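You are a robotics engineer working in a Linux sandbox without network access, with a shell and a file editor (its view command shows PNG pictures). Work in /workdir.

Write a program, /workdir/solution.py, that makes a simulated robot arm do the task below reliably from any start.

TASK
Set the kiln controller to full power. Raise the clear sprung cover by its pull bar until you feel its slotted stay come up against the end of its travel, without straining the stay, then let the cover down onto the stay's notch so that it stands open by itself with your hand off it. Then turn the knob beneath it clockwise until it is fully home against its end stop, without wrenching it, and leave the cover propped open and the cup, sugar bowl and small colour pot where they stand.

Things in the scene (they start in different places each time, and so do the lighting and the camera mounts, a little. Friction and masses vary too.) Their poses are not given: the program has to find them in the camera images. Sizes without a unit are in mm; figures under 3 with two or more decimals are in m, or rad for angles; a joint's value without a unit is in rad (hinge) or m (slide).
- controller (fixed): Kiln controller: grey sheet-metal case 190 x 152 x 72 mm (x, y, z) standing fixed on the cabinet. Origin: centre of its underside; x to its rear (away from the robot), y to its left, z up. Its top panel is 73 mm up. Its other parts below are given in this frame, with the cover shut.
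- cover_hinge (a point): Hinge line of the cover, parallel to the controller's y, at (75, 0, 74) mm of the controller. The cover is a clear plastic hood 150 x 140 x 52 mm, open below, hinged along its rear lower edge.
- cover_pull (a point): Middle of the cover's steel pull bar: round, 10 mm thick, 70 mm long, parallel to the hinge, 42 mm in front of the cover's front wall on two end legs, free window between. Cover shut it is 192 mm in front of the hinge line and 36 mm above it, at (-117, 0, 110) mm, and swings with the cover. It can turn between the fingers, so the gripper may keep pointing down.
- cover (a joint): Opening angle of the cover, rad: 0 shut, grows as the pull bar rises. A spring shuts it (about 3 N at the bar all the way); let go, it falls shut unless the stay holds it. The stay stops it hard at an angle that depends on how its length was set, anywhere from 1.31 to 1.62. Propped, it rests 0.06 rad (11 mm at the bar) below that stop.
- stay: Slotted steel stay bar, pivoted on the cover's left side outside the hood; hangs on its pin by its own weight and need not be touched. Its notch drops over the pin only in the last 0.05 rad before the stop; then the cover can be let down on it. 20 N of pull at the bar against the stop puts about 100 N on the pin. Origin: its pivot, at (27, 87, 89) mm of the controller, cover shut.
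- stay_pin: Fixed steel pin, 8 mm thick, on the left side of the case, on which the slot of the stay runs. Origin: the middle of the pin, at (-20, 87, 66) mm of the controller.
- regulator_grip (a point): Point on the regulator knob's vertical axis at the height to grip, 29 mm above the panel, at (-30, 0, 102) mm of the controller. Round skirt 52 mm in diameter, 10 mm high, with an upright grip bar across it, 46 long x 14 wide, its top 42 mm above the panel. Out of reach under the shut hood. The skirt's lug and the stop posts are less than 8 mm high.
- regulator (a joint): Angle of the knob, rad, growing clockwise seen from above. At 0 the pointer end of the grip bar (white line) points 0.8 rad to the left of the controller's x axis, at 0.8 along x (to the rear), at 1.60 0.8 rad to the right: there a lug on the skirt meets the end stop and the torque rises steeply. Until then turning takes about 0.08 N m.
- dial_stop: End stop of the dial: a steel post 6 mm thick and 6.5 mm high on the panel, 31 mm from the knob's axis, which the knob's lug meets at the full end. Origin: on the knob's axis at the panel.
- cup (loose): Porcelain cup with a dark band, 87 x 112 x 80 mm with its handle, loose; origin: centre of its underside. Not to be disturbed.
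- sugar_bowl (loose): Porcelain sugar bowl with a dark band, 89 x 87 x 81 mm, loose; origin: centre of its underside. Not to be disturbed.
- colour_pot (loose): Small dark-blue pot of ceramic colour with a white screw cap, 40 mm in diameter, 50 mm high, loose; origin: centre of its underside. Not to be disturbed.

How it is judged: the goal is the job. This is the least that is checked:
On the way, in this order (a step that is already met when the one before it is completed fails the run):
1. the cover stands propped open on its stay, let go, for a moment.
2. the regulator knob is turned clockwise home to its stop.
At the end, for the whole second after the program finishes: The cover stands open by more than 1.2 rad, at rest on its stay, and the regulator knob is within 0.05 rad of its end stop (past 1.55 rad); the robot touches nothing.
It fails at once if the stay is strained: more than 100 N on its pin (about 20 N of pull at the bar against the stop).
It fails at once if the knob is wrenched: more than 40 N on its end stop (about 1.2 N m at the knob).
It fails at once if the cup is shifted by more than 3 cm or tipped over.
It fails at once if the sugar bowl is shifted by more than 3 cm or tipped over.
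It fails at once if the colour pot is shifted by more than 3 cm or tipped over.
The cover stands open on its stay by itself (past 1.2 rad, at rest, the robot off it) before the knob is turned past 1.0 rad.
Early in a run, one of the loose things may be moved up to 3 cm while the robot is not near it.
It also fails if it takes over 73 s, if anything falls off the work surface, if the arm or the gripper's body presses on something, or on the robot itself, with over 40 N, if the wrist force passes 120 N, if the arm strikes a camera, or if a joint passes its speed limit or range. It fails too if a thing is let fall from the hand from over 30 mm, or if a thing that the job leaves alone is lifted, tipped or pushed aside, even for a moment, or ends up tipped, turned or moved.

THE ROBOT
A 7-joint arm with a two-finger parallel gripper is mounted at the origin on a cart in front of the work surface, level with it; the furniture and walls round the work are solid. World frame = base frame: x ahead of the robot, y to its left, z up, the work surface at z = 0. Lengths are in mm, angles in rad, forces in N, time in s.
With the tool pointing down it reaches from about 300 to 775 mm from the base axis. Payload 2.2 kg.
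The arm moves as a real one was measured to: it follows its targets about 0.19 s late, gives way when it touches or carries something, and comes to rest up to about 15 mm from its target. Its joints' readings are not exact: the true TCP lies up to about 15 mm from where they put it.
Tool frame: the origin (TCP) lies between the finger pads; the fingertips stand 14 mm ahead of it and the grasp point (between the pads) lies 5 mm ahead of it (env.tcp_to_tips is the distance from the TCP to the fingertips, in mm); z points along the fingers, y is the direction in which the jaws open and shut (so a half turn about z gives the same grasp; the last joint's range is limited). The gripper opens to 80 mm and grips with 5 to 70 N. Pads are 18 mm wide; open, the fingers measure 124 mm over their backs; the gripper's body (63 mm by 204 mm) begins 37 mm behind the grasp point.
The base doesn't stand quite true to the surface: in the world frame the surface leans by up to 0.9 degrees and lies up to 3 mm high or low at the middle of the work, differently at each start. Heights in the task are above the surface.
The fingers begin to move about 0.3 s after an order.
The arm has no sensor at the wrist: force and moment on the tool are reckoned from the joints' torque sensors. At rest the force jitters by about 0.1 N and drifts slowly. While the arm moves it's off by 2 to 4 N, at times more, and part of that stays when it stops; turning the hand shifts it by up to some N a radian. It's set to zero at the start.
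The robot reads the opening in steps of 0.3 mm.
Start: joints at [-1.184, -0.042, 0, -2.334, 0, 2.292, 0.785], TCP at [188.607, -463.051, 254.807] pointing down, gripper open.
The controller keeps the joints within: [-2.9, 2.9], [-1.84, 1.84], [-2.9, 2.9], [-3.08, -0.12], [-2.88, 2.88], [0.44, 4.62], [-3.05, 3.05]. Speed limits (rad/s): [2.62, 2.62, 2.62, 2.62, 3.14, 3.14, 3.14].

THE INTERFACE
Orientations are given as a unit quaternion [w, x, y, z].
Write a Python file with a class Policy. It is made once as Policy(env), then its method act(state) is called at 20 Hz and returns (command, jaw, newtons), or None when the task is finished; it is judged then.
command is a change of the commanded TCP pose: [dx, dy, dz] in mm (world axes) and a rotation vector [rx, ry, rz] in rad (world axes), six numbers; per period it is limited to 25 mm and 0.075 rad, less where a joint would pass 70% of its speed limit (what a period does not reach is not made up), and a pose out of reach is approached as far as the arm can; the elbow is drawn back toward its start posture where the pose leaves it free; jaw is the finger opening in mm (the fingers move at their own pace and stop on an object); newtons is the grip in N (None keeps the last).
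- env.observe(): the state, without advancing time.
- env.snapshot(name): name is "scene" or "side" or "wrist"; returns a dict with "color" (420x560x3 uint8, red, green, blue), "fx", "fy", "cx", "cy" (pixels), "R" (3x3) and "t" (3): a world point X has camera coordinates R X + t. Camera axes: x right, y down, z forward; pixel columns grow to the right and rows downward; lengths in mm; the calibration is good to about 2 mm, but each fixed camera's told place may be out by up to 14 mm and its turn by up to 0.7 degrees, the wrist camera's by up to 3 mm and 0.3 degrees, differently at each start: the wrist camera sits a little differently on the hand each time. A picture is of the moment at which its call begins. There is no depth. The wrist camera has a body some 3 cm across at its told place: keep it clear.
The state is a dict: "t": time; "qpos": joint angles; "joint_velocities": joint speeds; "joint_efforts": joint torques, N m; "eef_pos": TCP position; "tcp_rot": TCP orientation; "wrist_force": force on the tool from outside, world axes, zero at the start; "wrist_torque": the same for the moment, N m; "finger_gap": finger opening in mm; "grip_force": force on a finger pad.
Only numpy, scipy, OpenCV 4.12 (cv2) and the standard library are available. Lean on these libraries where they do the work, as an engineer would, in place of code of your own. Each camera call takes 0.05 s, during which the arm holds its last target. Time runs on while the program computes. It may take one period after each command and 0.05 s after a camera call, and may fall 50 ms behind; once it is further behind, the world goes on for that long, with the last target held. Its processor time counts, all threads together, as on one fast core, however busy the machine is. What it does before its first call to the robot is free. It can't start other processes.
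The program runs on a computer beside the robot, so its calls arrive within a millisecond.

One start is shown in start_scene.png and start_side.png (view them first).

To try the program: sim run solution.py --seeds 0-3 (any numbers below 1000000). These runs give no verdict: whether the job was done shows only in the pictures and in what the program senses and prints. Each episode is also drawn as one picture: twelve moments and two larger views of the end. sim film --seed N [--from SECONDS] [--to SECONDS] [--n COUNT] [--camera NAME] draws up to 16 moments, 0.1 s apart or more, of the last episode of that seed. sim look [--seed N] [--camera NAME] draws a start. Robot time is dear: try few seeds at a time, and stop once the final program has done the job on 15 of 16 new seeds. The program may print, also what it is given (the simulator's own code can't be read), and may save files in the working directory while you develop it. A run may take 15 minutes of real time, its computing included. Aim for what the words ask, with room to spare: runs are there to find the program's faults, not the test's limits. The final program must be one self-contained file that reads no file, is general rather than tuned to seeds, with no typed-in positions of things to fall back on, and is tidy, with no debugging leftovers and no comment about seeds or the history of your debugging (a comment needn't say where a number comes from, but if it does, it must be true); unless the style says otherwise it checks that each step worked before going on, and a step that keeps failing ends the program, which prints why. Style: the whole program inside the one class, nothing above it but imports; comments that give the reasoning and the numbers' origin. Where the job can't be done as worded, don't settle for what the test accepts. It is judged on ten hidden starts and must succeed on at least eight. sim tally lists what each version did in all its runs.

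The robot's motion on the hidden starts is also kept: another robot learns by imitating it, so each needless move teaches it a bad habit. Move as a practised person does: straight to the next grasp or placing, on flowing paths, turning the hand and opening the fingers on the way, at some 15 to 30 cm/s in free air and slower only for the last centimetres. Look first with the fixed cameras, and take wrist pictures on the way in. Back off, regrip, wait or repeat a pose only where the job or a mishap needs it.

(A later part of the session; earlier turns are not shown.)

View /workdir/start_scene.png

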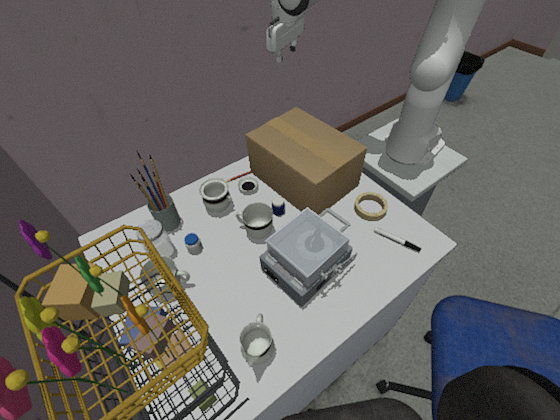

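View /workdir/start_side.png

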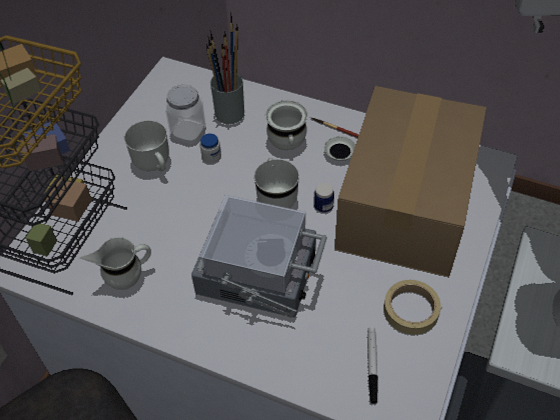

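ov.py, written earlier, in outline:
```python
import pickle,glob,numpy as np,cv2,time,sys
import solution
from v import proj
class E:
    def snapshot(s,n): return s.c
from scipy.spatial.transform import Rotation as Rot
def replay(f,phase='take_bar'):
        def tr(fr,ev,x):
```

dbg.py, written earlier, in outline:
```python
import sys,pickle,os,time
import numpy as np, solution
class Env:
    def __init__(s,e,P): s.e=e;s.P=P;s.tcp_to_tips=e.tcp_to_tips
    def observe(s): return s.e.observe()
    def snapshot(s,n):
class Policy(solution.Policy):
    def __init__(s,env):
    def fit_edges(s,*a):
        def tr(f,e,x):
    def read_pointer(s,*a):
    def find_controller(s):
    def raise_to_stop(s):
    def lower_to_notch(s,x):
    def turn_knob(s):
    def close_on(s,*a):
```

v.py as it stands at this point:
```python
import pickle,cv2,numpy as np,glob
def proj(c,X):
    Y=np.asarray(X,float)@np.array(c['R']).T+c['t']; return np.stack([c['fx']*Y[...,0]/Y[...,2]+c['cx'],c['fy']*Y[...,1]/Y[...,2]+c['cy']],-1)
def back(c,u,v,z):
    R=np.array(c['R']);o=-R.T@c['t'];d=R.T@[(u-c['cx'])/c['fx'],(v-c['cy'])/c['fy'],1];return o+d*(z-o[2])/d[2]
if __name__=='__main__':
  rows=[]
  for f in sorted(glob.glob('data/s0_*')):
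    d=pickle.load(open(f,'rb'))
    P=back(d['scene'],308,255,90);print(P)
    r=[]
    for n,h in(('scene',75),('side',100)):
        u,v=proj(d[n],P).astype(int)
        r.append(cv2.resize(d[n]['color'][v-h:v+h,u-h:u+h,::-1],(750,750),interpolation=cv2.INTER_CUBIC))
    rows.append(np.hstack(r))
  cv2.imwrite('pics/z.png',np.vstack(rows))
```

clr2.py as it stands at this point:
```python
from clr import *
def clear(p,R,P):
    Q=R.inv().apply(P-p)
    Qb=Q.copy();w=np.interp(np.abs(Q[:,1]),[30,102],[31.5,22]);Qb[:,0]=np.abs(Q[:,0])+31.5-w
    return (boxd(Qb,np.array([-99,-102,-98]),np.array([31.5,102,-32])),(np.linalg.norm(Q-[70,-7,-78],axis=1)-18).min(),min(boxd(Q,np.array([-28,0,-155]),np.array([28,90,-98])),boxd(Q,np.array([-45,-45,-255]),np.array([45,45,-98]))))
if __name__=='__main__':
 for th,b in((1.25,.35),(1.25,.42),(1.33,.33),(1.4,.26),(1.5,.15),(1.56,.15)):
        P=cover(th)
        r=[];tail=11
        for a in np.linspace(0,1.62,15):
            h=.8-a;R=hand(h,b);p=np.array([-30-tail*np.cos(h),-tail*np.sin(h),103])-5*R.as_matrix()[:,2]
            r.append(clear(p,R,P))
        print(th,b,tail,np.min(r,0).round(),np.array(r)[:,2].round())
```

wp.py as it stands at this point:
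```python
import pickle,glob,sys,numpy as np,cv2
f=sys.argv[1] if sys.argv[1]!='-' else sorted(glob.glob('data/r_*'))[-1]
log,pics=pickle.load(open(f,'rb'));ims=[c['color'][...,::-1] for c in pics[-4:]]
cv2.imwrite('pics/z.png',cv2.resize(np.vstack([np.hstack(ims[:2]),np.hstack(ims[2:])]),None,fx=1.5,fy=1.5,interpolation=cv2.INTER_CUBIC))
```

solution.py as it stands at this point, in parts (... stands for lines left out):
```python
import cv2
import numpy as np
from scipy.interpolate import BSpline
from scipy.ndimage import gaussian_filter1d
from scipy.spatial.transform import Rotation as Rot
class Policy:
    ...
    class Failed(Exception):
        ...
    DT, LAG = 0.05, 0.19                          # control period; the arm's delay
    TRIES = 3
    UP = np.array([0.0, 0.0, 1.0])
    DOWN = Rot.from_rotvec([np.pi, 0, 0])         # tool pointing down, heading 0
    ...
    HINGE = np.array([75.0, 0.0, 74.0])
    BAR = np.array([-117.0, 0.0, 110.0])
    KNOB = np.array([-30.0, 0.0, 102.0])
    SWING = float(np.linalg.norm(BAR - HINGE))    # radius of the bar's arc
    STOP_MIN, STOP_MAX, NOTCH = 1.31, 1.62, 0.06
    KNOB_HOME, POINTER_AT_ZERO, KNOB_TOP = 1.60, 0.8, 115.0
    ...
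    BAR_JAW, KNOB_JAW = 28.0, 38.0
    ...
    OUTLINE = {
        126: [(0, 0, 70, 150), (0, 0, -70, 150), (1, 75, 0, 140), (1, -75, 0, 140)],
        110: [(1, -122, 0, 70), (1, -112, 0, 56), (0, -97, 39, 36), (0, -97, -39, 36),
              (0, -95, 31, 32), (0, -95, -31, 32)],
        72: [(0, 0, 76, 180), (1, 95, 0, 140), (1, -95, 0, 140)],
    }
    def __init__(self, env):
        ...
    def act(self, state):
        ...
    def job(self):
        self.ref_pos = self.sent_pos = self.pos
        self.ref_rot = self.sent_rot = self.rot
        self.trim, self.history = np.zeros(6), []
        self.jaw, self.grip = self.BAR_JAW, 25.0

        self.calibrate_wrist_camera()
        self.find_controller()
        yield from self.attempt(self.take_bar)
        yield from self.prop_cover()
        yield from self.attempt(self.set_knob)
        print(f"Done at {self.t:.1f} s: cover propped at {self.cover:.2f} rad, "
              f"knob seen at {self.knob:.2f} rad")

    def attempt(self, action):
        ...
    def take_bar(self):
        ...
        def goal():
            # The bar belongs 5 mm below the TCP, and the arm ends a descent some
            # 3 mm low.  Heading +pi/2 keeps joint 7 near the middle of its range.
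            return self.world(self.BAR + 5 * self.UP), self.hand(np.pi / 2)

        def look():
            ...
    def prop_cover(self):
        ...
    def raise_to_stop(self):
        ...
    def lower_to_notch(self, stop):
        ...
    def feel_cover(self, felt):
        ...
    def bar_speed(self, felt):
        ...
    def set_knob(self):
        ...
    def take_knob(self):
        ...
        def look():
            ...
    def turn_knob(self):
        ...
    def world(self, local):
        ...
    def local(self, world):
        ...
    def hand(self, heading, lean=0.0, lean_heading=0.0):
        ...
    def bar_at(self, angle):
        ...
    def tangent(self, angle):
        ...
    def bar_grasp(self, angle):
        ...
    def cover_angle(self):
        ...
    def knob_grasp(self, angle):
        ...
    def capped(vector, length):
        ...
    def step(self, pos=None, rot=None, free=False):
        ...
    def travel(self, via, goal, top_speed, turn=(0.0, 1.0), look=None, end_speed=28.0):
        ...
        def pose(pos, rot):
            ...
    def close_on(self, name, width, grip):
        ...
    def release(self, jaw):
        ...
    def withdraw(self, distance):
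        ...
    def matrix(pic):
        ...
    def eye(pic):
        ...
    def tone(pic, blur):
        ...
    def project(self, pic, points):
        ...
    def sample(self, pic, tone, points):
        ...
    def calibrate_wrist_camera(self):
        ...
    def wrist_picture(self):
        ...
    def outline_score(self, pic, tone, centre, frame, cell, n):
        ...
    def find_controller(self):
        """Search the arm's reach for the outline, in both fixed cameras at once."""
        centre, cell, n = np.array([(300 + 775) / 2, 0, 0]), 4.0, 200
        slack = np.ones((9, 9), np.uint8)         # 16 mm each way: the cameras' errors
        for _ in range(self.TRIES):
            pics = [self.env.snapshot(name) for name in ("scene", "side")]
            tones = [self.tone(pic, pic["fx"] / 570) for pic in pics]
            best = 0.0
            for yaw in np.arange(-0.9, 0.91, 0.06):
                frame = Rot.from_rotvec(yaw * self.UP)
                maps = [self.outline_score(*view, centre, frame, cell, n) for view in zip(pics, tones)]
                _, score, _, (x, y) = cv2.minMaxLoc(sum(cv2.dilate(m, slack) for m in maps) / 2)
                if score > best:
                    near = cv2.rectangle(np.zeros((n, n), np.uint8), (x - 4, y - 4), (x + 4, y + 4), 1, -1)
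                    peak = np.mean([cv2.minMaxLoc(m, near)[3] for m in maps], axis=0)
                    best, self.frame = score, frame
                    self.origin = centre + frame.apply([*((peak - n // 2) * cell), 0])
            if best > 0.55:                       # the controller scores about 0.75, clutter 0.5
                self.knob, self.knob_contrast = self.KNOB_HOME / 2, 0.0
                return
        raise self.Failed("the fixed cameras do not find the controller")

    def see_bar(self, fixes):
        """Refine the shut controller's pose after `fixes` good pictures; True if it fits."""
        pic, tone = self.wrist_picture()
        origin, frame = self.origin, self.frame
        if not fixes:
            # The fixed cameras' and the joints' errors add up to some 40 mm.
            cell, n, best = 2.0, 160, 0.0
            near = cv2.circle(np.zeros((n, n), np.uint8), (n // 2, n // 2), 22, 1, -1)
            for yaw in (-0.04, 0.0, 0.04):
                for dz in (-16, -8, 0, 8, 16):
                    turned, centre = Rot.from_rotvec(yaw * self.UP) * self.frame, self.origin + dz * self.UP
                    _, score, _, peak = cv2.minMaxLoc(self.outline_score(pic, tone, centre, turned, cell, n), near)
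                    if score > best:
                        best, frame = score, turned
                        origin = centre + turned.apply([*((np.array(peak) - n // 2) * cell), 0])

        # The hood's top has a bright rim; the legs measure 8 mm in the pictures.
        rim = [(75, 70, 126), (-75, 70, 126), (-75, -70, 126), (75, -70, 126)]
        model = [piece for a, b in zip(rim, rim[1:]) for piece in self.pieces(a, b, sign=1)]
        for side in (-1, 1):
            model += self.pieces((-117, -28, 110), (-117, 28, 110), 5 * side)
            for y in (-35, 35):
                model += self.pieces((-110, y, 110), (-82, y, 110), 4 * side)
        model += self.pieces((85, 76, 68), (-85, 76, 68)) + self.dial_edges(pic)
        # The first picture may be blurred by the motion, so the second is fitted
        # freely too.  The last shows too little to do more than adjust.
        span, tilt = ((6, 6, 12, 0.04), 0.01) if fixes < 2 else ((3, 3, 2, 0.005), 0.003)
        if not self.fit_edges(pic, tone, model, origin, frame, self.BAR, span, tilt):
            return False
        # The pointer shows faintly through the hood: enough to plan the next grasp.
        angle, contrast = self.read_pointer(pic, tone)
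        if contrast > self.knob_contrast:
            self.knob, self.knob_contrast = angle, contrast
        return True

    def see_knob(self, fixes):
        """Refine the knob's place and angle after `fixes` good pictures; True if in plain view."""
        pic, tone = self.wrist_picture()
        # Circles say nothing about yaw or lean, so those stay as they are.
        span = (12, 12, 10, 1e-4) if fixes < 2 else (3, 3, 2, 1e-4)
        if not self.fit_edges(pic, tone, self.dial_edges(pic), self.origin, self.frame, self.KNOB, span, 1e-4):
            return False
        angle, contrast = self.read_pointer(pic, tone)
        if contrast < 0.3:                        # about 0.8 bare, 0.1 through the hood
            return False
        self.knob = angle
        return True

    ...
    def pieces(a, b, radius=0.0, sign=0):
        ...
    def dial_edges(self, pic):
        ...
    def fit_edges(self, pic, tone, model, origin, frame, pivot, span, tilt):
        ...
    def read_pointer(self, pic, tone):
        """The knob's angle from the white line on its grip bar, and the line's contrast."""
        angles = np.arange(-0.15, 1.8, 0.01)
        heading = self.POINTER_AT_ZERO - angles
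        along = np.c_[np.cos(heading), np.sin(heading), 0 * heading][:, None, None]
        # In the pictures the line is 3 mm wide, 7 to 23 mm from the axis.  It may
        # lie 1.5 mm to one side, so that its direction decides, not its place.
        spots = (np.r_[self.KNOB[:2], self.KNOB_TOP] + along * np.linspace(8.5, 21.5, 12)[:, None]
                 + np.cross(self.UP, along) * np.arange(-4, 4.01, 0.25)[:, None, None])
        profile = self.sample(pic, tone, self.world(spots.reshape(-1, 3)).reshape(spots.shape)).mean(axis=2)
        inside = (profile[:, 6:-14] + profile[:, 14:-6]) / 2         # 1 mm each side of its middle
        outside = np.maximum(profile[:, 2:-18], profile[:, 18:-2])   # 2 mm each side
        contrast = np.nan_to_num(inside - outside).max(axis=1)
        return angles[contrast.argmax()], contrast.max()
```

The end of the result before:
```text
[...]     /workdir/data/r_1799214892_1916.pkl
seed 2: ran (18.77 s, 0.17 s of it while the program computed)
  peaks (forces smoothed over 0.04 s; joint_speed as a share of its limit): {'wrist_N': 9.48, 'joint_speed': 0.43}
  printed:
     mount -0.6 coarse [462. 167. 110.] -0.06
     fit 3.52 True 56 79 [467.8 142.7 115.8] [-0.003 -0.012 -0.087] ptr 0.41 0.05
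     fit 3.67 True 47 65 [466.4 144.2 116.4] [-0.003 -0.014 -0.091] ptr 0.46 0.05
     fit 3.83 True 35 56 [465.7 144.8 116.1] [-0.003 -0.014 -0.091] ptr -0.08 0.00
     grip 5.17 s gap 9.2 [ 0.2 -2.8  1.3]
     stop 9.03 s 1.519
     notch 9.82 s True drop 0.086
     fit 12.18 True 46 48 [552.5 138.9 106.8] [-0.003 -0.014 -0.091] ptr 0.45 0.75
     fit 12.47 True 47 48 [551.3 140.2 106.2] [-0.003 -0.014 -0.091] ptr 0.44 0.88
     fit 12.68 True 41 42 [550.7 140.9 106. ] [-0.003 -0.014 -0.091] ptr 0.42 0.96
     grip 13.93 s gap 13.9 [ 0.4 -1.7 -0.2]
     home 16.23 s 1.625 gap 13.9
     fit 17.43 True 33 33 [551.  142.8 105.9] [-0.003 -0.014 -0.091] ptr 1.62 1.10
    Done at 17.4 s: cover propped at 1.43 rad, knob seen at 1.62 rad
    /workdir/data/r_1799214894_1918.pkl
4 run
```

```bash
cd /workdir; python3 - <<'E'
s=open('solution.py').read()
def R(a,b):
    global s
    assert s.count(a)==1,a;s=s.replace(a,b)
R('''            # The bar belongs 5 mm below the TCP, and the arm ends a descent some
            # 3 mm low.  Heading +pi/2 keeps joint 7 near the middle of its range.
            return self.world(self.BAR + 5 * self.UP), self.hand(np.pi / 2)''','''            # The pads' middle is 5 mm below the TCP.  The hand tends to arrive 2 to
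            # 3 mm toward the hood, so it aims that much short.  Heading +pi/2 keeps
            # joint 7 near the middle of its range.
            return self.world(self.BAR + [-2, 0, 5]), self.hand(np.pi / 2)''')
R("np.arange(-4, 4.01, 0.25)","np.arange(-4.25, 4.26, 0.25)")
R('''        inside = (profile[:, 6:-14] + profile[:, 14:-6]) / 2         # 1 mm each side of its middle
        outside = np.maximum(profile[:, 2:-18], profile[:, 18:-2])   # 2 mm each side
''','''        inside = (profile[:, 8:-14] + profile[:, 14:-8]) / 2         # 0.75 mm each side of its middle
        outside = np.maximum(profile[:, :-22], profile[:, 22:])      # 2.75 mm each side
''')
R("self.knob, self.knob_contrast = angle, contrast","self.knob, self.knob_contrast = np.clip(angle, 0.0, self.KNOB_HOME), contrast")
open('solution.py','w').write(s)
E
cat > ptr.py <<'E'
from ov import *
for f in sorted(glob.glob('data/r_*'))[1:]:
    print(f[-8:],*[' '.join('%.2f/%.2f'%P.read_pointer(L['pic'],L['tone']) for P,L in replay(f,ph))+' |' for ph in('take_bar','take_knob','withdraw')] if 0 else [' '.join('%.2f/%.2f'%P.read_pointer(L['pic'],L['tone']) for P,L in replay(f,ph))+' |' for ph in('take_bar','take_knob','set_knob/withdraw')])
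E
python3 ptr.py
cat > fault.py <<'E'
import sys;sys.path.insert(0,'/workdir')
import dbg,numpy as np
class Policy(dbg.Policy):
    n=dict(bar=0,stop=0,turn=0)
    def see_bar(s,k):
        r=super().see_bar(k)
        if k==2 and not s.n['bar']: s.n['bar']=1;s.origin=s.origin+[0,0,25]
        return r
    def raise_to_stop(s):
        g=super().raise_to_stop()
        if s.n['stop']: return (yield from g)
        s.n['stop']=1
        for c in g:
            yield c
            if s.cover_angle()>1.27: return s.cover_angle()
    def turn_knob(s):
        g=super().turn_knob()
        if s.n['turn']: return (yield from g)
        s.n['turn']=1
        for c in g:
            yield c
            if s.knob>1.2: return
E
sim run fault.py --seeds 4
```

```text
1442.pkl 0.31/0.08 0.29/0.08 1.54/0.00 | 0.31/0.98 0.32/1.01 0.31/1.02 | 1.61/1.01 |
1443.pkl 0.28/0.09 0.28/0.09 1.66/0.00 | 0.30/1.03 0.29/1.05 0.28/1.03 | 1.61/0.96 |
1444.pkl 0.28/0.13 1.77/0.02 -0.15/0.00 | 0.28/0.94 0.29/1.00 0.28/1.06 | 1.61/1.13 |
1441.pkl 0.43/0.07 0.41/0.08 -0.15/0.00 | 0.42/1.00 0.42/1.04 0.40/1.12 | 1.61/1.33 |
1608.pkl 0.35/0.15 0.35/0.15 1.79/0.00 |  |  |
1611.pkl 0.43/0.09 0.45/0.10 -0.15/0.00 |  |  |
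1615.pkl 0.47/0.09 0.45/0.11 1.79/0.00 |  |  |
1612.pkl 0.30/0.09 0.28/0.09 1.78/0.01 |  |  |
1641.pkl 0.17/0.14 0.21/0.15 1.69/0.00 |  |  |
1644.pkl 0.48/0.04 0.48/0.07 1.78/0.00 |  |  |
1652.pkl 0.24/0.12 0.20/0.12 1.77/0.01 |  |  |
1660.pkl 0.47/0.11 1.78/0.01 -0.15/0.00 |  |  |
1673.pkl 0.35/0.10 0.34/0.10 0.32/0.11 |  |  |
1681.pkl 1.72/0.01 1.76/0.01 -0.15/0.00 |  |  |
1913.pkl 0.49/0.06 0.48/0.08 1.79/0.00 | 0.48/1.09 0.48/1.16 0.47/1.20 | 1.59/1.32 |
1916.pkl 0.44/0.09 0.48/0.10 -0.15/0.00 | 0.47/1.00 0.47/1.05 0.47/1.08 | 1.59/1.10 |
1918.pkl 0.42/0.08 0.42/0.08 -0.07/0.01 | 0.44/1.01 0.42/1.08 0.44/1.13 | 1.62/1.33 |
1915.pkl 1.59/0.02 0.29/0.03 -0.15/0.00 | 0.23/0.62 0.21/0.67 0.21/0.70 | 1.60/0.83 |
seed 4: ran (30.34 s, 0.29 s of it while the program computed)
  peaks (forces smoothed over 0.04 s; joint_speed as a share of its limit): {'wrist_N': 10.96, 'joint_speed': 0.41}
  printed:
     mount -0.9 coarse [484. 163. 110.] -0.06
     fit 3.64 True 73 86 [502.8 160.5 116. ] [-0.004 -0.014 -0.109] ptr 0.26 0.13
     fit 3.79 True 53 69 [501.7 161.8 116. ] [-0.004 -0.017 -0.109] ptr 1.79 0.01
     fit 3.94 True 42 57 [501.2 162.6 115.7] [-0.004 -0.018 -0.109] ptr -0.15 0.00
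    Trying again at 7.3 s: the grasp missed the pull bar (jaws at 0 mm)
     fit 7.39 True 80 97 [503.5 160.5 115.8] [-0.004 -0.018 -0.109] ptr 0.29 0.12
     fit 8.24 True 72 84 [502.3 161.6 115.1] [-0.004 -0.02  -0.111] ptr 0.27 0.14
     fit 8.44 True 50 65 [501.3 162.7 115.2] [-0.004 -0.02  -0.11 ] ptr 1.68 0.01
     grip 9.74 s gap 9.2 [ 0.2 -0.1  0.1]
     notch 13.24 s False drop 0.133
     stop 15.54 s 1.526
     notch 16.54 s True drop 0.084
     fit 18.69 True 46 48 [589.8 152.9 107.4] [-0.004 -0.02  -0.11 ] ptr 0.28 0.91
     fit 18.94 True 46 48 [588.9 154.  107.3] [-0.004 -0.02  -0.11 ] ptr 0.28 1.00
     fit 19.19 True 39 42 [588.3 154.8 107. ] [-0.004 -0.02  -0.11 ] ptr 0.28 1.08
     grip 20.39 s gap 13.9 [ 0.5 -1.4 -0.2]
     fit 22.99 True 29 29 [588.2 154.4 106.9] [-0.004 -0.02  -0.11 ] ptr 1.31 1.12
    Trying again at 23.8 s: the knob stands at 1.31 rad, short of its stop
     fit 23.89 True 47 48 [589.7 153.8 107.5] [-0.004 -0.02  -0.11 ] ptr 1.31 0.97
     fit 25.04 True 46 48 [589.3 153.7 107.8] [-0.004 -0.02  -0.11 ] ptr 1.30 1.03
     fit 25.24 True 40 42 [588.6 153.9 107.5] [-0.004 -0.02  -0.11 ] ptr 1.30 1.08
     grip 26.49 s gap 13.9 [ 0.6  1.8 -0.2]
     home 27.79 s 1.614 gap 13.9
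     fit 28.99 True 32 32 [588.3 153.6 106.2] [-0.004 -0.02  -0.11 ] ptr 1.60 1.15
    Done at 29.0 s: cover propped at 1.44 rad, knob seen at 1.60 rad
    /workdir/data/r_1799215004_2006.pkl
seed 4 drawn, picture: /workdir/pics/film_29_4.png
1 run
```

```bash
cd /workdir; python3 - <<'E'
s=open('solution.py').read()
def R(a,b):
    global s
    assert s.count(a)==1,a;s=s.replace(a,b)
R('''                self.knob, self.knob_contrast = self.KNOB_HOME / 2, 0.0
''','')
R('''        self.jaw, self.grip = self.BAR_JAW, 25.0
''','''        self.jaw, self.grip = self.BAR_JAW, 25.0
        # Until the pointer shows above the noise, the hand heads for mid-range.
        self.knob, self.knob_contrast = self.KNOB_HOME / 2, 0.035
''')
R("about 0.8 bare","about 1 bare")
open('solution.py','w').write(s)
E
cat > mg.py <<'E'
import pickle,glob,sys,numpy as np
from scipy.spatial.transform import Rotation as Rot
for f in sys.argv[1:]:
    log,_=pickle.load(open(f,'rb'));I=lambda p:[i for i,l in enumerate(log) if p in l['phase']]
    T=np.array([-l['wrist_torque']@Rot.from_quat(l['tcp_rot'],scalar_first=True).apply([0,0,1]) for l in log]);k=I('turn_knob')[-1]
    Fx=np.array([l['frame'].inv().apply(l['wrist_force'])[0] for l in log]);j=I('raise_to')[-1];r=I('prop_cover/release')[-1]
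    F=np.array([l['wrist_force'] for l in log]);tr=[i for i in I('take_knob/travel')];q=np.array([l['qpos'] for l in log])
    print(f[-8:],'knob dT %.2f'%(T[k:k+10].max()-np.median(T[k-14:k-4])),'pull %.1f push %.1f'%(np.median(Fx[r:r+4])-Fx[j-2:j+6].min(),Fx[r-12:r].max()-np.median(Fx[r:r+4])),'q',q.min(0).round(1),q.max(0).round(1))
E
python3 mg.py data/r_*_191?.pkl data/r_*_144[23].pkl; sim film --seed 3 --from 11 --to 15.5 --n 6 --camera side
```

```text
1913.pkl knob dT 0.45 pull 9.3 push 2.4 q [-1.2 -0.5 -0.6 -2.7 -0.4  2.2 -0.4] [ 0.9  0.5  0.3 -1.9  0.1  3.1  2.4]
1916.pkl knob dT 0.51 pull 10.0 push 1.6 q [-1.2 -0.5 -0.5 -2.7 -0.3  2.2 -0.4] [ 0.9  0.5  0.3 -1.7  0.1  3.   2.3]
1918.pkl knob dT 0.51 pull 10.4 push 2.7 q [-1.2 -0.5 -0.4 -2.7 -0.2  2.2 -0.4] [ 0.7  0.4  0.3 -1.8  0.1  2.9  2.2]
1915.pkl knob dT 0.41 pull 9.4 push 2.2 q [-1.2 -0.5 -0.4 -2.7 -0.1  2.2 -0.4] [ 0.8  0.5  0.3 -1.6  0.1  2.9  2.2]
1442.pkl knob dT 0.42 pull 9.0 push 2.5 q [-1.2 -0.5 -1.  -2.7 -0.1  2.3 -0.6] [ 1.4  0.6  0.2 -1.9  0.6  3.1  2. ]
1443.pkl knob dT 0.41 pull 11.1 push 3.2 q [-1.2 -0.5 -0.7 -2.7 -0.1  2.3 -0.5] [ 1.1  0.6  0.3 -1.7  0.2  3.1  2.2]
picture: /workdir/pics/part_2_3.png
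```

View /workdir/pics/part_2_3.png

```bash
cd /workdir; sed -n 1,300p solution.py
```

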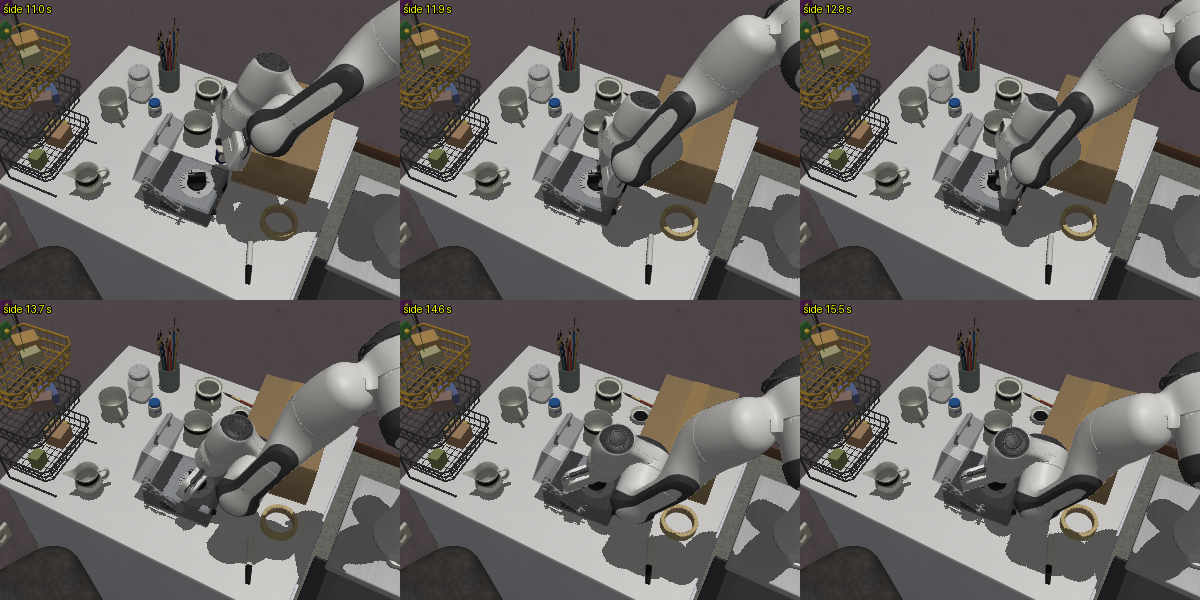

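```text
import cv2
import numpy as np
from scipy.interpolate import BSpline
from scipy.ndimage import gaussian_filter1d
from scipy.spatial.transform import Rotation as Rot


class Policy:
    """Prop the kiln controller's cover on its stay, then turn the knob home.

    The fixed cameras place the controller to a centimetre or two.  Wrist
    pictures taken on the way in then place the bar and the knob relative to
    the hand, which cancels the error of the joint readings.  The stay's stop,
    its notch and the knob's stop are found by feel.

    The job is one generator that yields a command each period.  Units are mm,
    rad, N and s.  "Local" is the controller's frame, which `self.origin` and
    `self.frame` place in the world.
    """

    class Failed(Exception):
        """A step did not work; the message says why."""

    DT, LAG = 0.05, 0.19                          # control period; the arm's delay
    TRIES = 3
    UP = np.array([0.0, 0.0, 1.0])
    DOWN = Rot.from_rotvec([np.pi, 0, 0])         # tool pointing down, heading 0

    # Local geometry, from the task description.
    HINGE = np.array([75.0, 0.0, 74.0])
    BAR = np.array([-117.0, 0.0, 110.0])
    KNOB = np.array([-30.0, 0.0, 102.0])
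    SWING = float(np.linalg.norm(BAR - HINGE))    # radius of the bar's arc
    STOP_MIN, STOP_MAX, NOTCH = 1.31, 1.62, 0.06
    KNOB_HOME, POINTER_AT_ZERO, KNOB_TOP = 1.60, 0.8, 115.0

    # Opened 28 mm, a pad passes the bar by 9 mm and the 22 mm thick finger
    # passes the hood, 42 mm from the bar, by 6.  The knob has room for more.
    BAR_JAW, KNOB_JAW = 28.0, 38.0

    # Level edges of the shut hood, the pull bar and the case, by height:
    # (runs along y?, middle x, middle y, length).
    OUTLINE = {
        126: [(0, 0, 70, 150), (0, 0, -70, 150), (1, 75, 0, 140), (1, -75, 0, 140)],
        110: [(1, -122, 0, 70), (1, -112, 0, 56), (0, -97, 39, 36), (0, -97, -39, 36),
              (0, -95, 31, 32), (0, -95, -31, 32)],
        72: [(0, 0, 76, 180), (1, 95, 0, 140), (1, -95, 0, 140)],
    }

    def __init__(self, env):
        self.env = env
        self.steps = self.job()

    def act(self, state):
        self.t = state["t"]
        self.pos = np.array(state["eef_pos"], float)
        self.rot = Rot.from_quat(state["tcp_rot"], scalar_first=True)
        self.force = np.array(state["wrist_force"], float)
        self.torque = np.array(state["wrist_torque"], float)
        self.gap = state["finger_gap"]
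        try:
            return next(self.steps, None)
        except self.Failed as why:
            print(f"Giving up at {self.t:.1f} s: {why}")
            return None

    # ------------------------------------------------------------- the job

    def job(self):
        self.ref_pos = self.sent_pos = self.pos
        self.ref_rot = self.sent_rot = self.rot
        self.trim, self.history = np.zeros(6), []
        self.jaw, self.grip = self.BAR_JAW, 25.0
        # Until the pointer shows above the noise, the hand heads for mid-range.
        self.knob, self.knob_contrast = self.KNOB_HOME / 2, 0.035

        self.calibrate_wrist_camera()
        self.find_controller()
        yield from self.attempt(self.take_bar)
        yield from self.prop_cover()
        yield from self.attempt(self.set_knob)
        print(f"Done at {self.t:.1f} s: cover propped at {self.cover:.2f} rad, "
              f"knob seen at {self.knob:.2f} rad")

    def attempt(self, action):
        """Run `action`; after a mishap let go, back off and run it again."""
        for tries_left in reversed(range(self.TRIES)):
            try:
                return (yield from action())
            except self.Failed as why:
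                yield from self.release(self.jaw_for_approach)
                yield from self.withdraw(max(250.0 - self.local(self.pos)[2], 10.0))
                if not tries_left:
                    raise
                print(f"Trying again at {self.t:.1f} s: {why}")

    def take_bar(self):
        """Come down on the pull bar from above and grip it across its middle."""
        self.jaw = self.jaw_for_approach = self.BAR_JAW
        heights, fixes = [145.0, 105.0, 70.0], []

        def goal():
            # The pads' middle is 5 mm below the TCP.  The hand tends to arrive 2 to
            # 3 mm toward the hood, so it aims that much short.  Heading +pi/2 keeps
            # joint 7 near the middle of its range.
            return self.world(self.BAR + [-2, 0, 5]), self.hand(np.pi / 2)

        def look():
            offset = self.pos - self.world(self.BAR)
            if not heights or offset[2] > heights[0] or np.hypot(*offset[:2]) > 35:
                return False
            heights.pop(0)
            fixes.append(self.see_bar(sum(fixes)))
            if not heights and not any(fixes):
                raise self.Failed("the wrist camera does not find the pull bar")
            return True

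        # The transit stays well above the clutter and rounds into a plumb descent
        # before the first picture, which sideways motion would blur.
        above = self.world(self.BAR) + 190 * self.UP
        via = [above + self.capped(self.pos - above, 150.0), above, above - 100 * self.UP]
        yield from self.travel(via, goal, 280.0, (0.0, 0.82), look)
        yield from self.close_on("pull bar", 10.0, 25.0)

    def prop_cover(self):
        """Raise the cover to the stay's stop, let it down on the notch, let go."""
        self.hold = self.pos - self.bar_at(0.0)
        self.unloaded = self.force
        for _ in range(self.TRIES):
            stop = yield from self.raise_to_stop()
            if (yield from self.lower_to_notch(stop)):
                self.cover = self.cover_angle()
                yield from self.release(self.KNOB_JAW)
                return
        # Not propped: hand the cover back down rather than let it slam.
        for angle in np.linspace(self.cover_angle(), 0.0, 60):
            yield self.step(*self.bar_grasp(angle))
        yield from self.release(self.BAR_JAW)
        yield from self.withdraw(60.0)
        raise self.Failed("the stay's notch does not take the cover")

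    def raise_to_stop(self):
        """Swing the bar up until the stop is felt; return the angle there."""
        creep = 35.0                # the arm yields 0.5 N/mm: under 1 N more a period
        angle, speed, felt = self.cover_angle(), 0.0, []
        while angle < self.STOP_MAX + 0.3:
            to_go = max(self.STOP_MIN - 0.03 - angle, 0.0) * self.SWING
            speed = min(speed + 450 * self.DT, 160.0, creep + 2.5 * to_go)
            angle += speed * self.DT / self.SWING
            yield self.step(*self.bar_grasp(angle))
            now, load = self.feel_cover(felt)
            # The force reading wanders by some N, so a small rise over the last
            # half second counts only if the hand stalls too.  The plain limit
            # keeps the pull below the 20 N that strains the stay.
            if (self.unloaded - self.force) @ self.tangent(now) > 14.0:
                return now
            if now > self.STOP_MIN - 0.12 and len(felt) > 14:
                rise = np.median([f for _, f in felt[-14:-4]]) - load
                if rise > 6.0 or (rise > 3.0 and self.bar_speed(felt) < 0.6 * creep):
                    return now
        raise self.Failed("the stay's stop was not felt")

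    def lower_to_notch(self, stop):
        """Let the cover down; True if the notch is felt to bear it."""
        creep = 30.0
        angle = stop - 8.0 / self.SWING       # unwinds the pull on the stop at once
        felt = []
        while angle > stop - 0.35:
            angle -= creep * self.DT / self.SWING
            yield self.step(*self.bar_grasp(angle))
            now, load = self.feel_cover(felt)
            if now < stop - self.NOTCH - 0.07:
                break
            # On the notch the hand stalls and the spring's 3 N leaves it.
            sliding = [f for a, f in felt if 0.012 < stop - a < self.NOTCH - 0.01]
            if (sliding and stop - now > self.NOTCH - 0.02 and load - np.median(sliding) > 3.0
                    and -self.bar_speed(felt) < 0.6 * creep):
                return True
        return False

    def feel_cover(self, felt):
        """Append and return (cover angle, rearward force on the hand)."""
        if self.gap < 5.0:
            raise self.Failed("the pull bar slipped out of the fingers")
        angle = self.cover_angle()
        # The arm sags as it reaches out, so the true arc is not quite the planned
        # one.  Moving the plan toward the hand keeps it from fighting the hinge.
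        self.hold += 0.08 * (self.pos - self.bar_grasp(angle)[0])
        # A force at the bar also shows in the moment, on a lever measured as
        # 0.2 m along the tool, and with less noise; the two are averaged.
        from_moment = np.cross(self.torque, self.rot.apply(self.UP)) / 0.2
        felt.append((angle, (self.force + from_moment) / 2 @ self.frame.apply([1, 0, 0])))
        return felt[-1]

    def bar_speed(self, felt):
        return (felt[-1][0] - felt[-4:][0][0]) * self.SWING / (3 * self.DT)

    def set_knob(self):
        """Grip the knob, turn it home, let go and check it by eye."""
        yield from self.take_knob()
        yield from self.turn_knob()
        yield from self.release(self.KNOB_JAW)
        yield from self.withdraw(70.0)
        if self.see_knob(0) and self.knob < self.KNOB_HOME - 0.06:
            raise self.Failed(f"the knob stands at {self.knob:.2f} rad, short of its stop")

    def take_knob(self):
        """Rise off the bar, arc back and come down along the tool's axis."""
        self.jaw = self.jaw_for_approach = self.KNOB_JAW
        # The 204 mm body swings toward the hood's side walls at both ends of
        # the turn.  Leaning it back keeps some 10 mm clear of even the lowest
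        # propped cover; it leans no more than needed, since lean brings the
        # wrist toward its stretched, singular posture.
        self.lean = np.interp(self.cover, [1.25, 1.5], [0.38, 0.15])
        heights, fixes = [140.0, 95.0, 60.0], []

        def look():
            if not heights or self.local(self.pos)[2] - self.KNOB[2] > heights[0]:
                return False
            heights.pop(0)
            fixes.append(self.see_knob(sum(fixes)))
            if not heights and not any(fixes):
                raise self.Failed("the knob is not in plain view; the cover may be shut")
            return True

        pos, rot = self.knob_grasp(self.knob)
        out = -rot.apply(self.UP)
        clear = self.ref_pos - 55 * self.ref_rot.apply(self.UP)
        top = pos + out * (clear[2] - pos[2]) / out[2] + self.frame.apply([-10, 0, 0])
        yield from self.travel([clear, top, pos + 90 * out], lambda: self.knob_grasp(self.knob),
                               220.0, (0.1, 0.68), look)
        yield from self.close_on("knob", 14.0, 15.0)

    def turn_knob(self):
        """Turn clockwise, slowly at the end, until the stop is felt."""
        # With 40 N the jaws give way near half the 1.2 N m that wrenches the knob.
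        self.grip = 40.0
        angle, rate, torques, gap = self.knob, 0.0, [], self.gap
        self.origin = self.origin + self.pos - self.knob_grasp(angle)[0]   # where the grasp found it
        while angle < self.KNOB_HOME + 0.4:
            rate = min(rate + 3.0 * self.DT, 0.9, 0.2 + 2.5 * max(self.KNOB_HOME - 0.05 - angle, 0.0))
            angle += rate * self.DT
            yield self.step(*self.knob_grasp(angle))
            x, y, _ = (self.frame.inv() * self.rot).apply([0, 1, 0])
            self.knob = self.POINTER_AT_ZERO - np.arctan2(x, -y)
            torques.append(-self.torque @ self.rot.apply(self.UP))
            # The hand's heading gives the knob's angle to a few hundredths, so
            # only resistance near home is the stop: a steep rise in torque, or
            # the grip bar prising the jaws apart.
            if self.knob > self.KNOB_HOME - 0.03 and len(torques) > 3:
                rise = np.mean(torques[-2:]) - np.median(torques[-16:-3])
                if rise > 0.2 or self.gap > gap + 0.8:
                    return
            if self.knob > self.KNOB_HOME + 0.12:
                break
        raise self.Failed("the knob's stop was not felt")

    # ------------------------------------------------------------ geometry

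    def world(self, local):
        return self.origin + self.frame.apply(local)

    def local(self, world):
        return self.frame.inv().apply(world - self.origin)

    def hand(self, heading, lean=0.0, lean_heading=0.0):
        """Tool down at a local heading, its top leant away from `lean_heading`."""
        axis = np.array([np.sin(lean_heading), -np.cos(lean_heading), 0.0])
        return self.frame * Rot.from_rotvec(lean * axis) * Rot.from_rotvec(heading * self.UP) * self.DOWN

    def bar_at(self, angle):
        return self.world(self.HINGE + Rot.from_rotvec([0, angle, 0]).apply(self.BAR - self.HINGE))

    def tangent(self, angle):
        return (self.bar_at(angle + 0.01) - self.bar_at(angle - 0.01)) / (0.02 * self.SWING)

    def bar_grasp(self, angle):
        # Leaning 0.2 rad brings the wrist 40 mm back from the edge of reach.  The
        # lean is complete before the stop, as turning shifts the force reading.
        lean = np.interp(angle, [0.2, 1.0], [0.0, 0.2])
        return self.bar_at(angle) + self.hold, self.hand(np.pi / 2, lean)

    def cover_angle(self):
        """The cover's angle while the hand holds its bar."""
        x, _, z = self.local(self.pos - self.hold) - self.HINGE
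        shut_x, _, shut_z = self.BAR - self.HINGE
        return np.arctan2(z, -x) - np.arctan2(shut_z, -shut_x)

    def knob_grasp(self, angle):
        # The hand leans in the plane of the grip bar, so the pads lie flat on
        # it.  Gripping 11 mm toward its tail gains clearance from the cover and
        # leaves the 18 mm pads on the 46 mm bar.  The TCP is 5 mm behind them, and
        # is aimed 4 mm high, as the arm ends a descent that much low.
        heading = self.POINTER_AT_ZERO - angle
        rot = self.hand(heading, self.lean, heading)
        spot = self.KNOB + [-11 * np.cos(heading), -11 * np.sin(heading), 4.0]
        return self.world(spot) - 5 * rot.apply(self.UP), rot

    @staticmethod
    def capped(vector, length):
```

```bash
cd /workdir; cat > box.py <<'E'
from ov import *
from v import back
from clr2 import clear
# box top corner nearest the controller, from the brown mask in the wrist pictures
for f in sorted(glob.glob('data/r_*')):
    log,pics=pickle.load(open(f,'rb'));r=[]
    for c in pics:
        if c['name']!='side':continue
        hsv=cv2.cvtColor(cv2.blur(c['color'],(3,3)),cv2.COLOR_RGB2HSV);m=((hsv[...,0]>8)&(hsv[...,0]<24)&(hsv[...,1]>70)).astype(np.uint8);m[:,:280]=0
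        m=cv2.morphologyEx(m,cv2.MORPH_OPEN,np.ones((11,11)));n,lab,st,_=cv2.connectedComponentsWithStats(m);v,u=np.nonzero(lab==1+st[1:,4].argmax())
        i=(v-u).argmax();j=(-v+u*.3).argmax();r=[back(c,u[i],v[i],0)[:2].round()]
    k=[l for l in log if 'knob' in l['phase']]
    if k:
        B=np.array([[x,25-(483-x)*.08-dy,z] for x in np.arange(300,484,3) for dy in(0,15,30) for z in(120,135,153)])
        d=np.array([clear(l['eef_pos'],Rot.from_quat(l['tcp_rot'],scalar_first=True),B) for l in log]);r+=[d.min(0).round(),log[d[:,0].argmin()]['phase'],(k[-1]['origin']+k[-1]['frame'].apply([-30,0,0]))[:2].round()]
    print(f[-8:],*r)
E
python3 box.py
```

```text
1282.pkl [465.  32.] [ 57. 162.  73.] turn_knob [565. 173.]
1442.pkl [463.  29.] [ 11. 118.  39.] attempt/set_knob/turn_knob/turn_knob [544. 132.]
1443.pkl [470.  39.] [ 60. 163.  72.] attempt/set_knob/turn_knob/turn_knob [584. 171.]
1444.pkl [425.   3.] [ 55. 154.  74.] attempt/set_knob/turn_knob/turn_knob [590. 154.]
1441.pkl [485.  55.] [ 23. 119.  51.] attempt/set_knob/turn_knob/turn_knob [552. 141.]
1608.pkl [475.  39.]
1611.pkl [510. -76.]
1615.pkl [458.  -2.]
1612.pkl [453. -24.]
1641.pkl [465.  35.]
1644.pkl [488.  35.]
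1652.pkl [474.  38.]
1660.pkl [460.  32.]
1673.pkl [480.  37.]
1681.pkl [461.  46.]
1913.pkl [488.  35.] [ 29. 129.  50.] attempt/set_knob/take_knob/travel [549. 157.]
1916.pkl [510. -76.] [ 63. 161.  80.] attempt/set_knob/turn_knob/turn_knob [574. 178.]
1918.pkl [485.  55.] [ 24. 121.  54.] attempt/set_knob/turn_knob/turn_knob [555. 142.]
1915.pkl [461.  46.] [ 62. 155.  80.] attempt/set_knob/turn_knob/turn_knob [578. 175.]
2006.pkl [425.   3.] [ 55. 155.  75.] attempt/set_knob/turn_knob [592. 152.]
```

```bash
cd /workdir; cat > box2.py <<'E'
from ov import *
P=solution.Policy(None);ims=[];k=2
for t in '1442 1441 1913 1443 1444 1915 1916 1673'.split():
    log,pics=pickle.load(open(glob.glob('data/r_*_%s.pkl'%t)[0],'rb'));w=[c for c in pics[3:]];row=[]
    for c,z in((w[0],0),(w[0],150),(w[-1],0),(w[-1],150)):
        X,Y=np.meshgrid(np.arange(420,520,1/k),np.arange(80,-20,-1/k))
        im=cv2.remap(c['color'][...,::-1].copy(),P.project(c,np.stack([X,Y,0*X+z],-1)),None,cv2.INTER_LINEAR);im=cv2.convertScaleAbs(im,alpha=1.5)
        im[::20,::4]=im[::4,::20]=(255,100,0);cv2.circle(im,(63*k,55*k),3,(0,0,255),-1);cv2.putText(im,'%s z%d'%(t,z),(2,12),0,.45,(0,0,255));row.append(im)
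    ims.append(np.hstack(row))
cv2.imwrite('pics/z.png',np.hstack([np.vstack(ims[:4]),np.vstack(ims[4:])]))
E
python3 box2.py
```

View /workdir/pics/z.png

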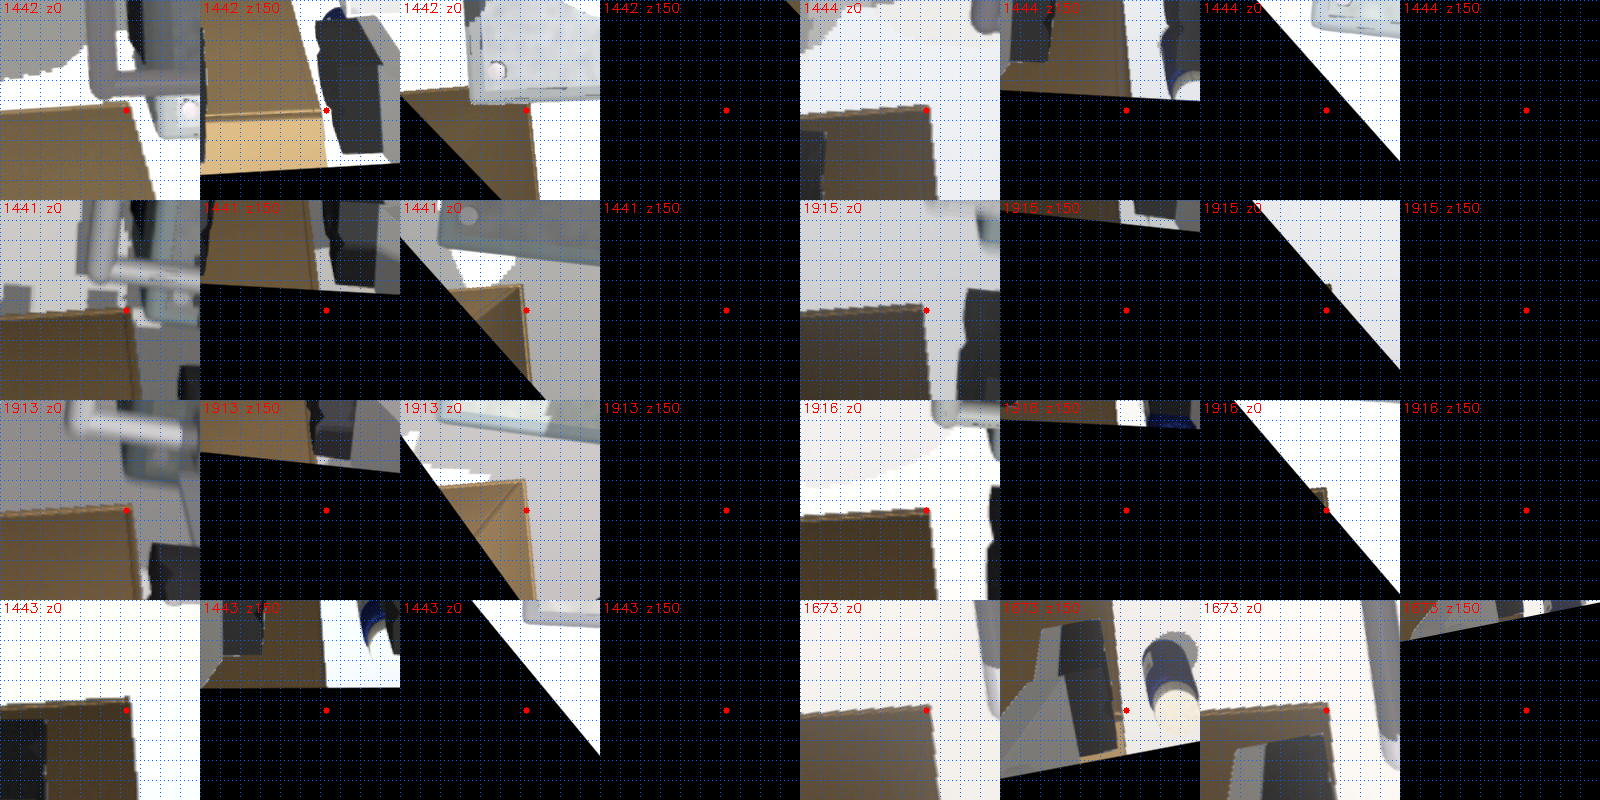

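```bash
cd /workdir; cat > box3.py <<'E'
from clr2 import *
B=np.array([[x,32-(484-x)*.08-dy,z] for x in np.arange(300,485,4) for dy in(0,8,15,30,45) for z in(120,130,140,150,157)])
def boxc(kx,ky,b,tail):
    r=[]
    for h in np.linspace(.7,-.95,25):
        R=hand(h,b);p=np.array([kx-tail*np.cos(h),ky-tail*np.sin(h),109])-5*R.as_matrix()[:,2];r.append(clear(p,R,B)[0])
    return round(min(r))
def cov(th,b,tail):
    P=cover(th);r=[]
    for a in np.linspace(.1,1.62,15):
        h=.8-a;R=hand(h,b);p=np.array([-30-tail*np.cos(h),-tail*np.sin(h),103])-5*R.as_matrix()[:,2];r.append(clear(p,R,P))
    return np.min(r,0).round()
for tail in(11,5):
  for th,b in((1.25,.38),(1.25,.32),(1.25,.28),(1.3,.33),(1.3,.26),(1.3,.2),(1.35,.29),(1.35,.2),(1.35,.15),(1.4,.24),(1.4,.12),(1.5,.15),(1.5,.05)):
    print(tail,th,b,'cover',cov(th,b,tail),'box',[boxc(x,y,b,tail) for x,y in((540,126),(543,133),(552,126),(552,141),(565,128))])
E
python3 box3.py
```

```text
11 1.25 0.38 cover [10. 17. 23.] box [-4, 2, 2, 13, 10]
11 1.25 0.32 cover [ 7. 12. 17.] box [-2, 4, 3, 15, 12]
11 1.25 0.28 cover [ 5. 10. 13.] box [-2, 6, 3, 16, 13]
11 1.3 0.33 cover [12. 20. 25.] box [-2, 3, 3, 15, 12]
11 1.3 0.26 cover [ 9. 16. 18.] box [-2, 6, 4, 16, 13]
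11 1.3 0.2 cover [ 4. 13. 11.] box [0, 6, 6, 18, 15]
11 1.35 0.29 cover [14. 25. 27.] box [-2, 5, 3, 16, 13]
11 1.35 0.2 cover [ 9. 20. 19.] box [0, 6, 6, 18, 15]
11 1.35 0.15 cover [ 5. 18. 14.] box [1, 8, 6, 19, 16]
11 1.4 0.24 cover [17. 29. 30.] box [-2, 6, 5, 17, 14]
11 1.4 0.12 cover [ 8. 23. 19.] box [1, 8, 7, 19, 16]
11 1.5 0.15 cover [22. 38. 36.] box [1, 8, 6, 19, 16]
11 1.5 0.05 cover [18. 34. 28.] box [2, 9, 9, 21, 18]
5 1.25 0.38 cover [ 5. 12. 18.] box [-2, 5, 3, 16, 13]
5 1.25 0.32 cover [ 2.  7. 11.] box [0, 6, 5, 17, 15]
5 1.25 0.28 cover [-0.  5.  7.] box [1, 7, 6, 18, 16]
5 1.3 0.33 cover [ 7. 15. 19.] box [-1, 6, 5, 17, 14]
5 1.3 0.26 cover [ 3. 11. 12.] box [1, 8, 6, 19, 16]
5 1.3 0.2 cover [-2.  9.  7.] box [1, 9, 8, 20, 17]
5 1.35 0.29 cover [10. 20. 22.] box [1, 7, 6, 18, 15]
5 1.35 0.2 cover [ 4. 15. 14.] box [1, 9, 8, 20, 17]
5 1.35 0.15 cover [ 1. 14. 10.] box [3, 9, 9, 21, 18]
5 1.4 0.24 cover [13. 24. 25.] box [1, 8, 7, 19, 16]
5 1.4 0.12 cover [ 6. 19. 15.] box [3, 10, 9, 21, 18]
5 1.5 0.15 cover [20. 33. 32.] box [3, 9, 9, 21, 18]
5 1.5 0.05 cover [16. 30. 23.] box [3, 11, 10, 22, 20]
```

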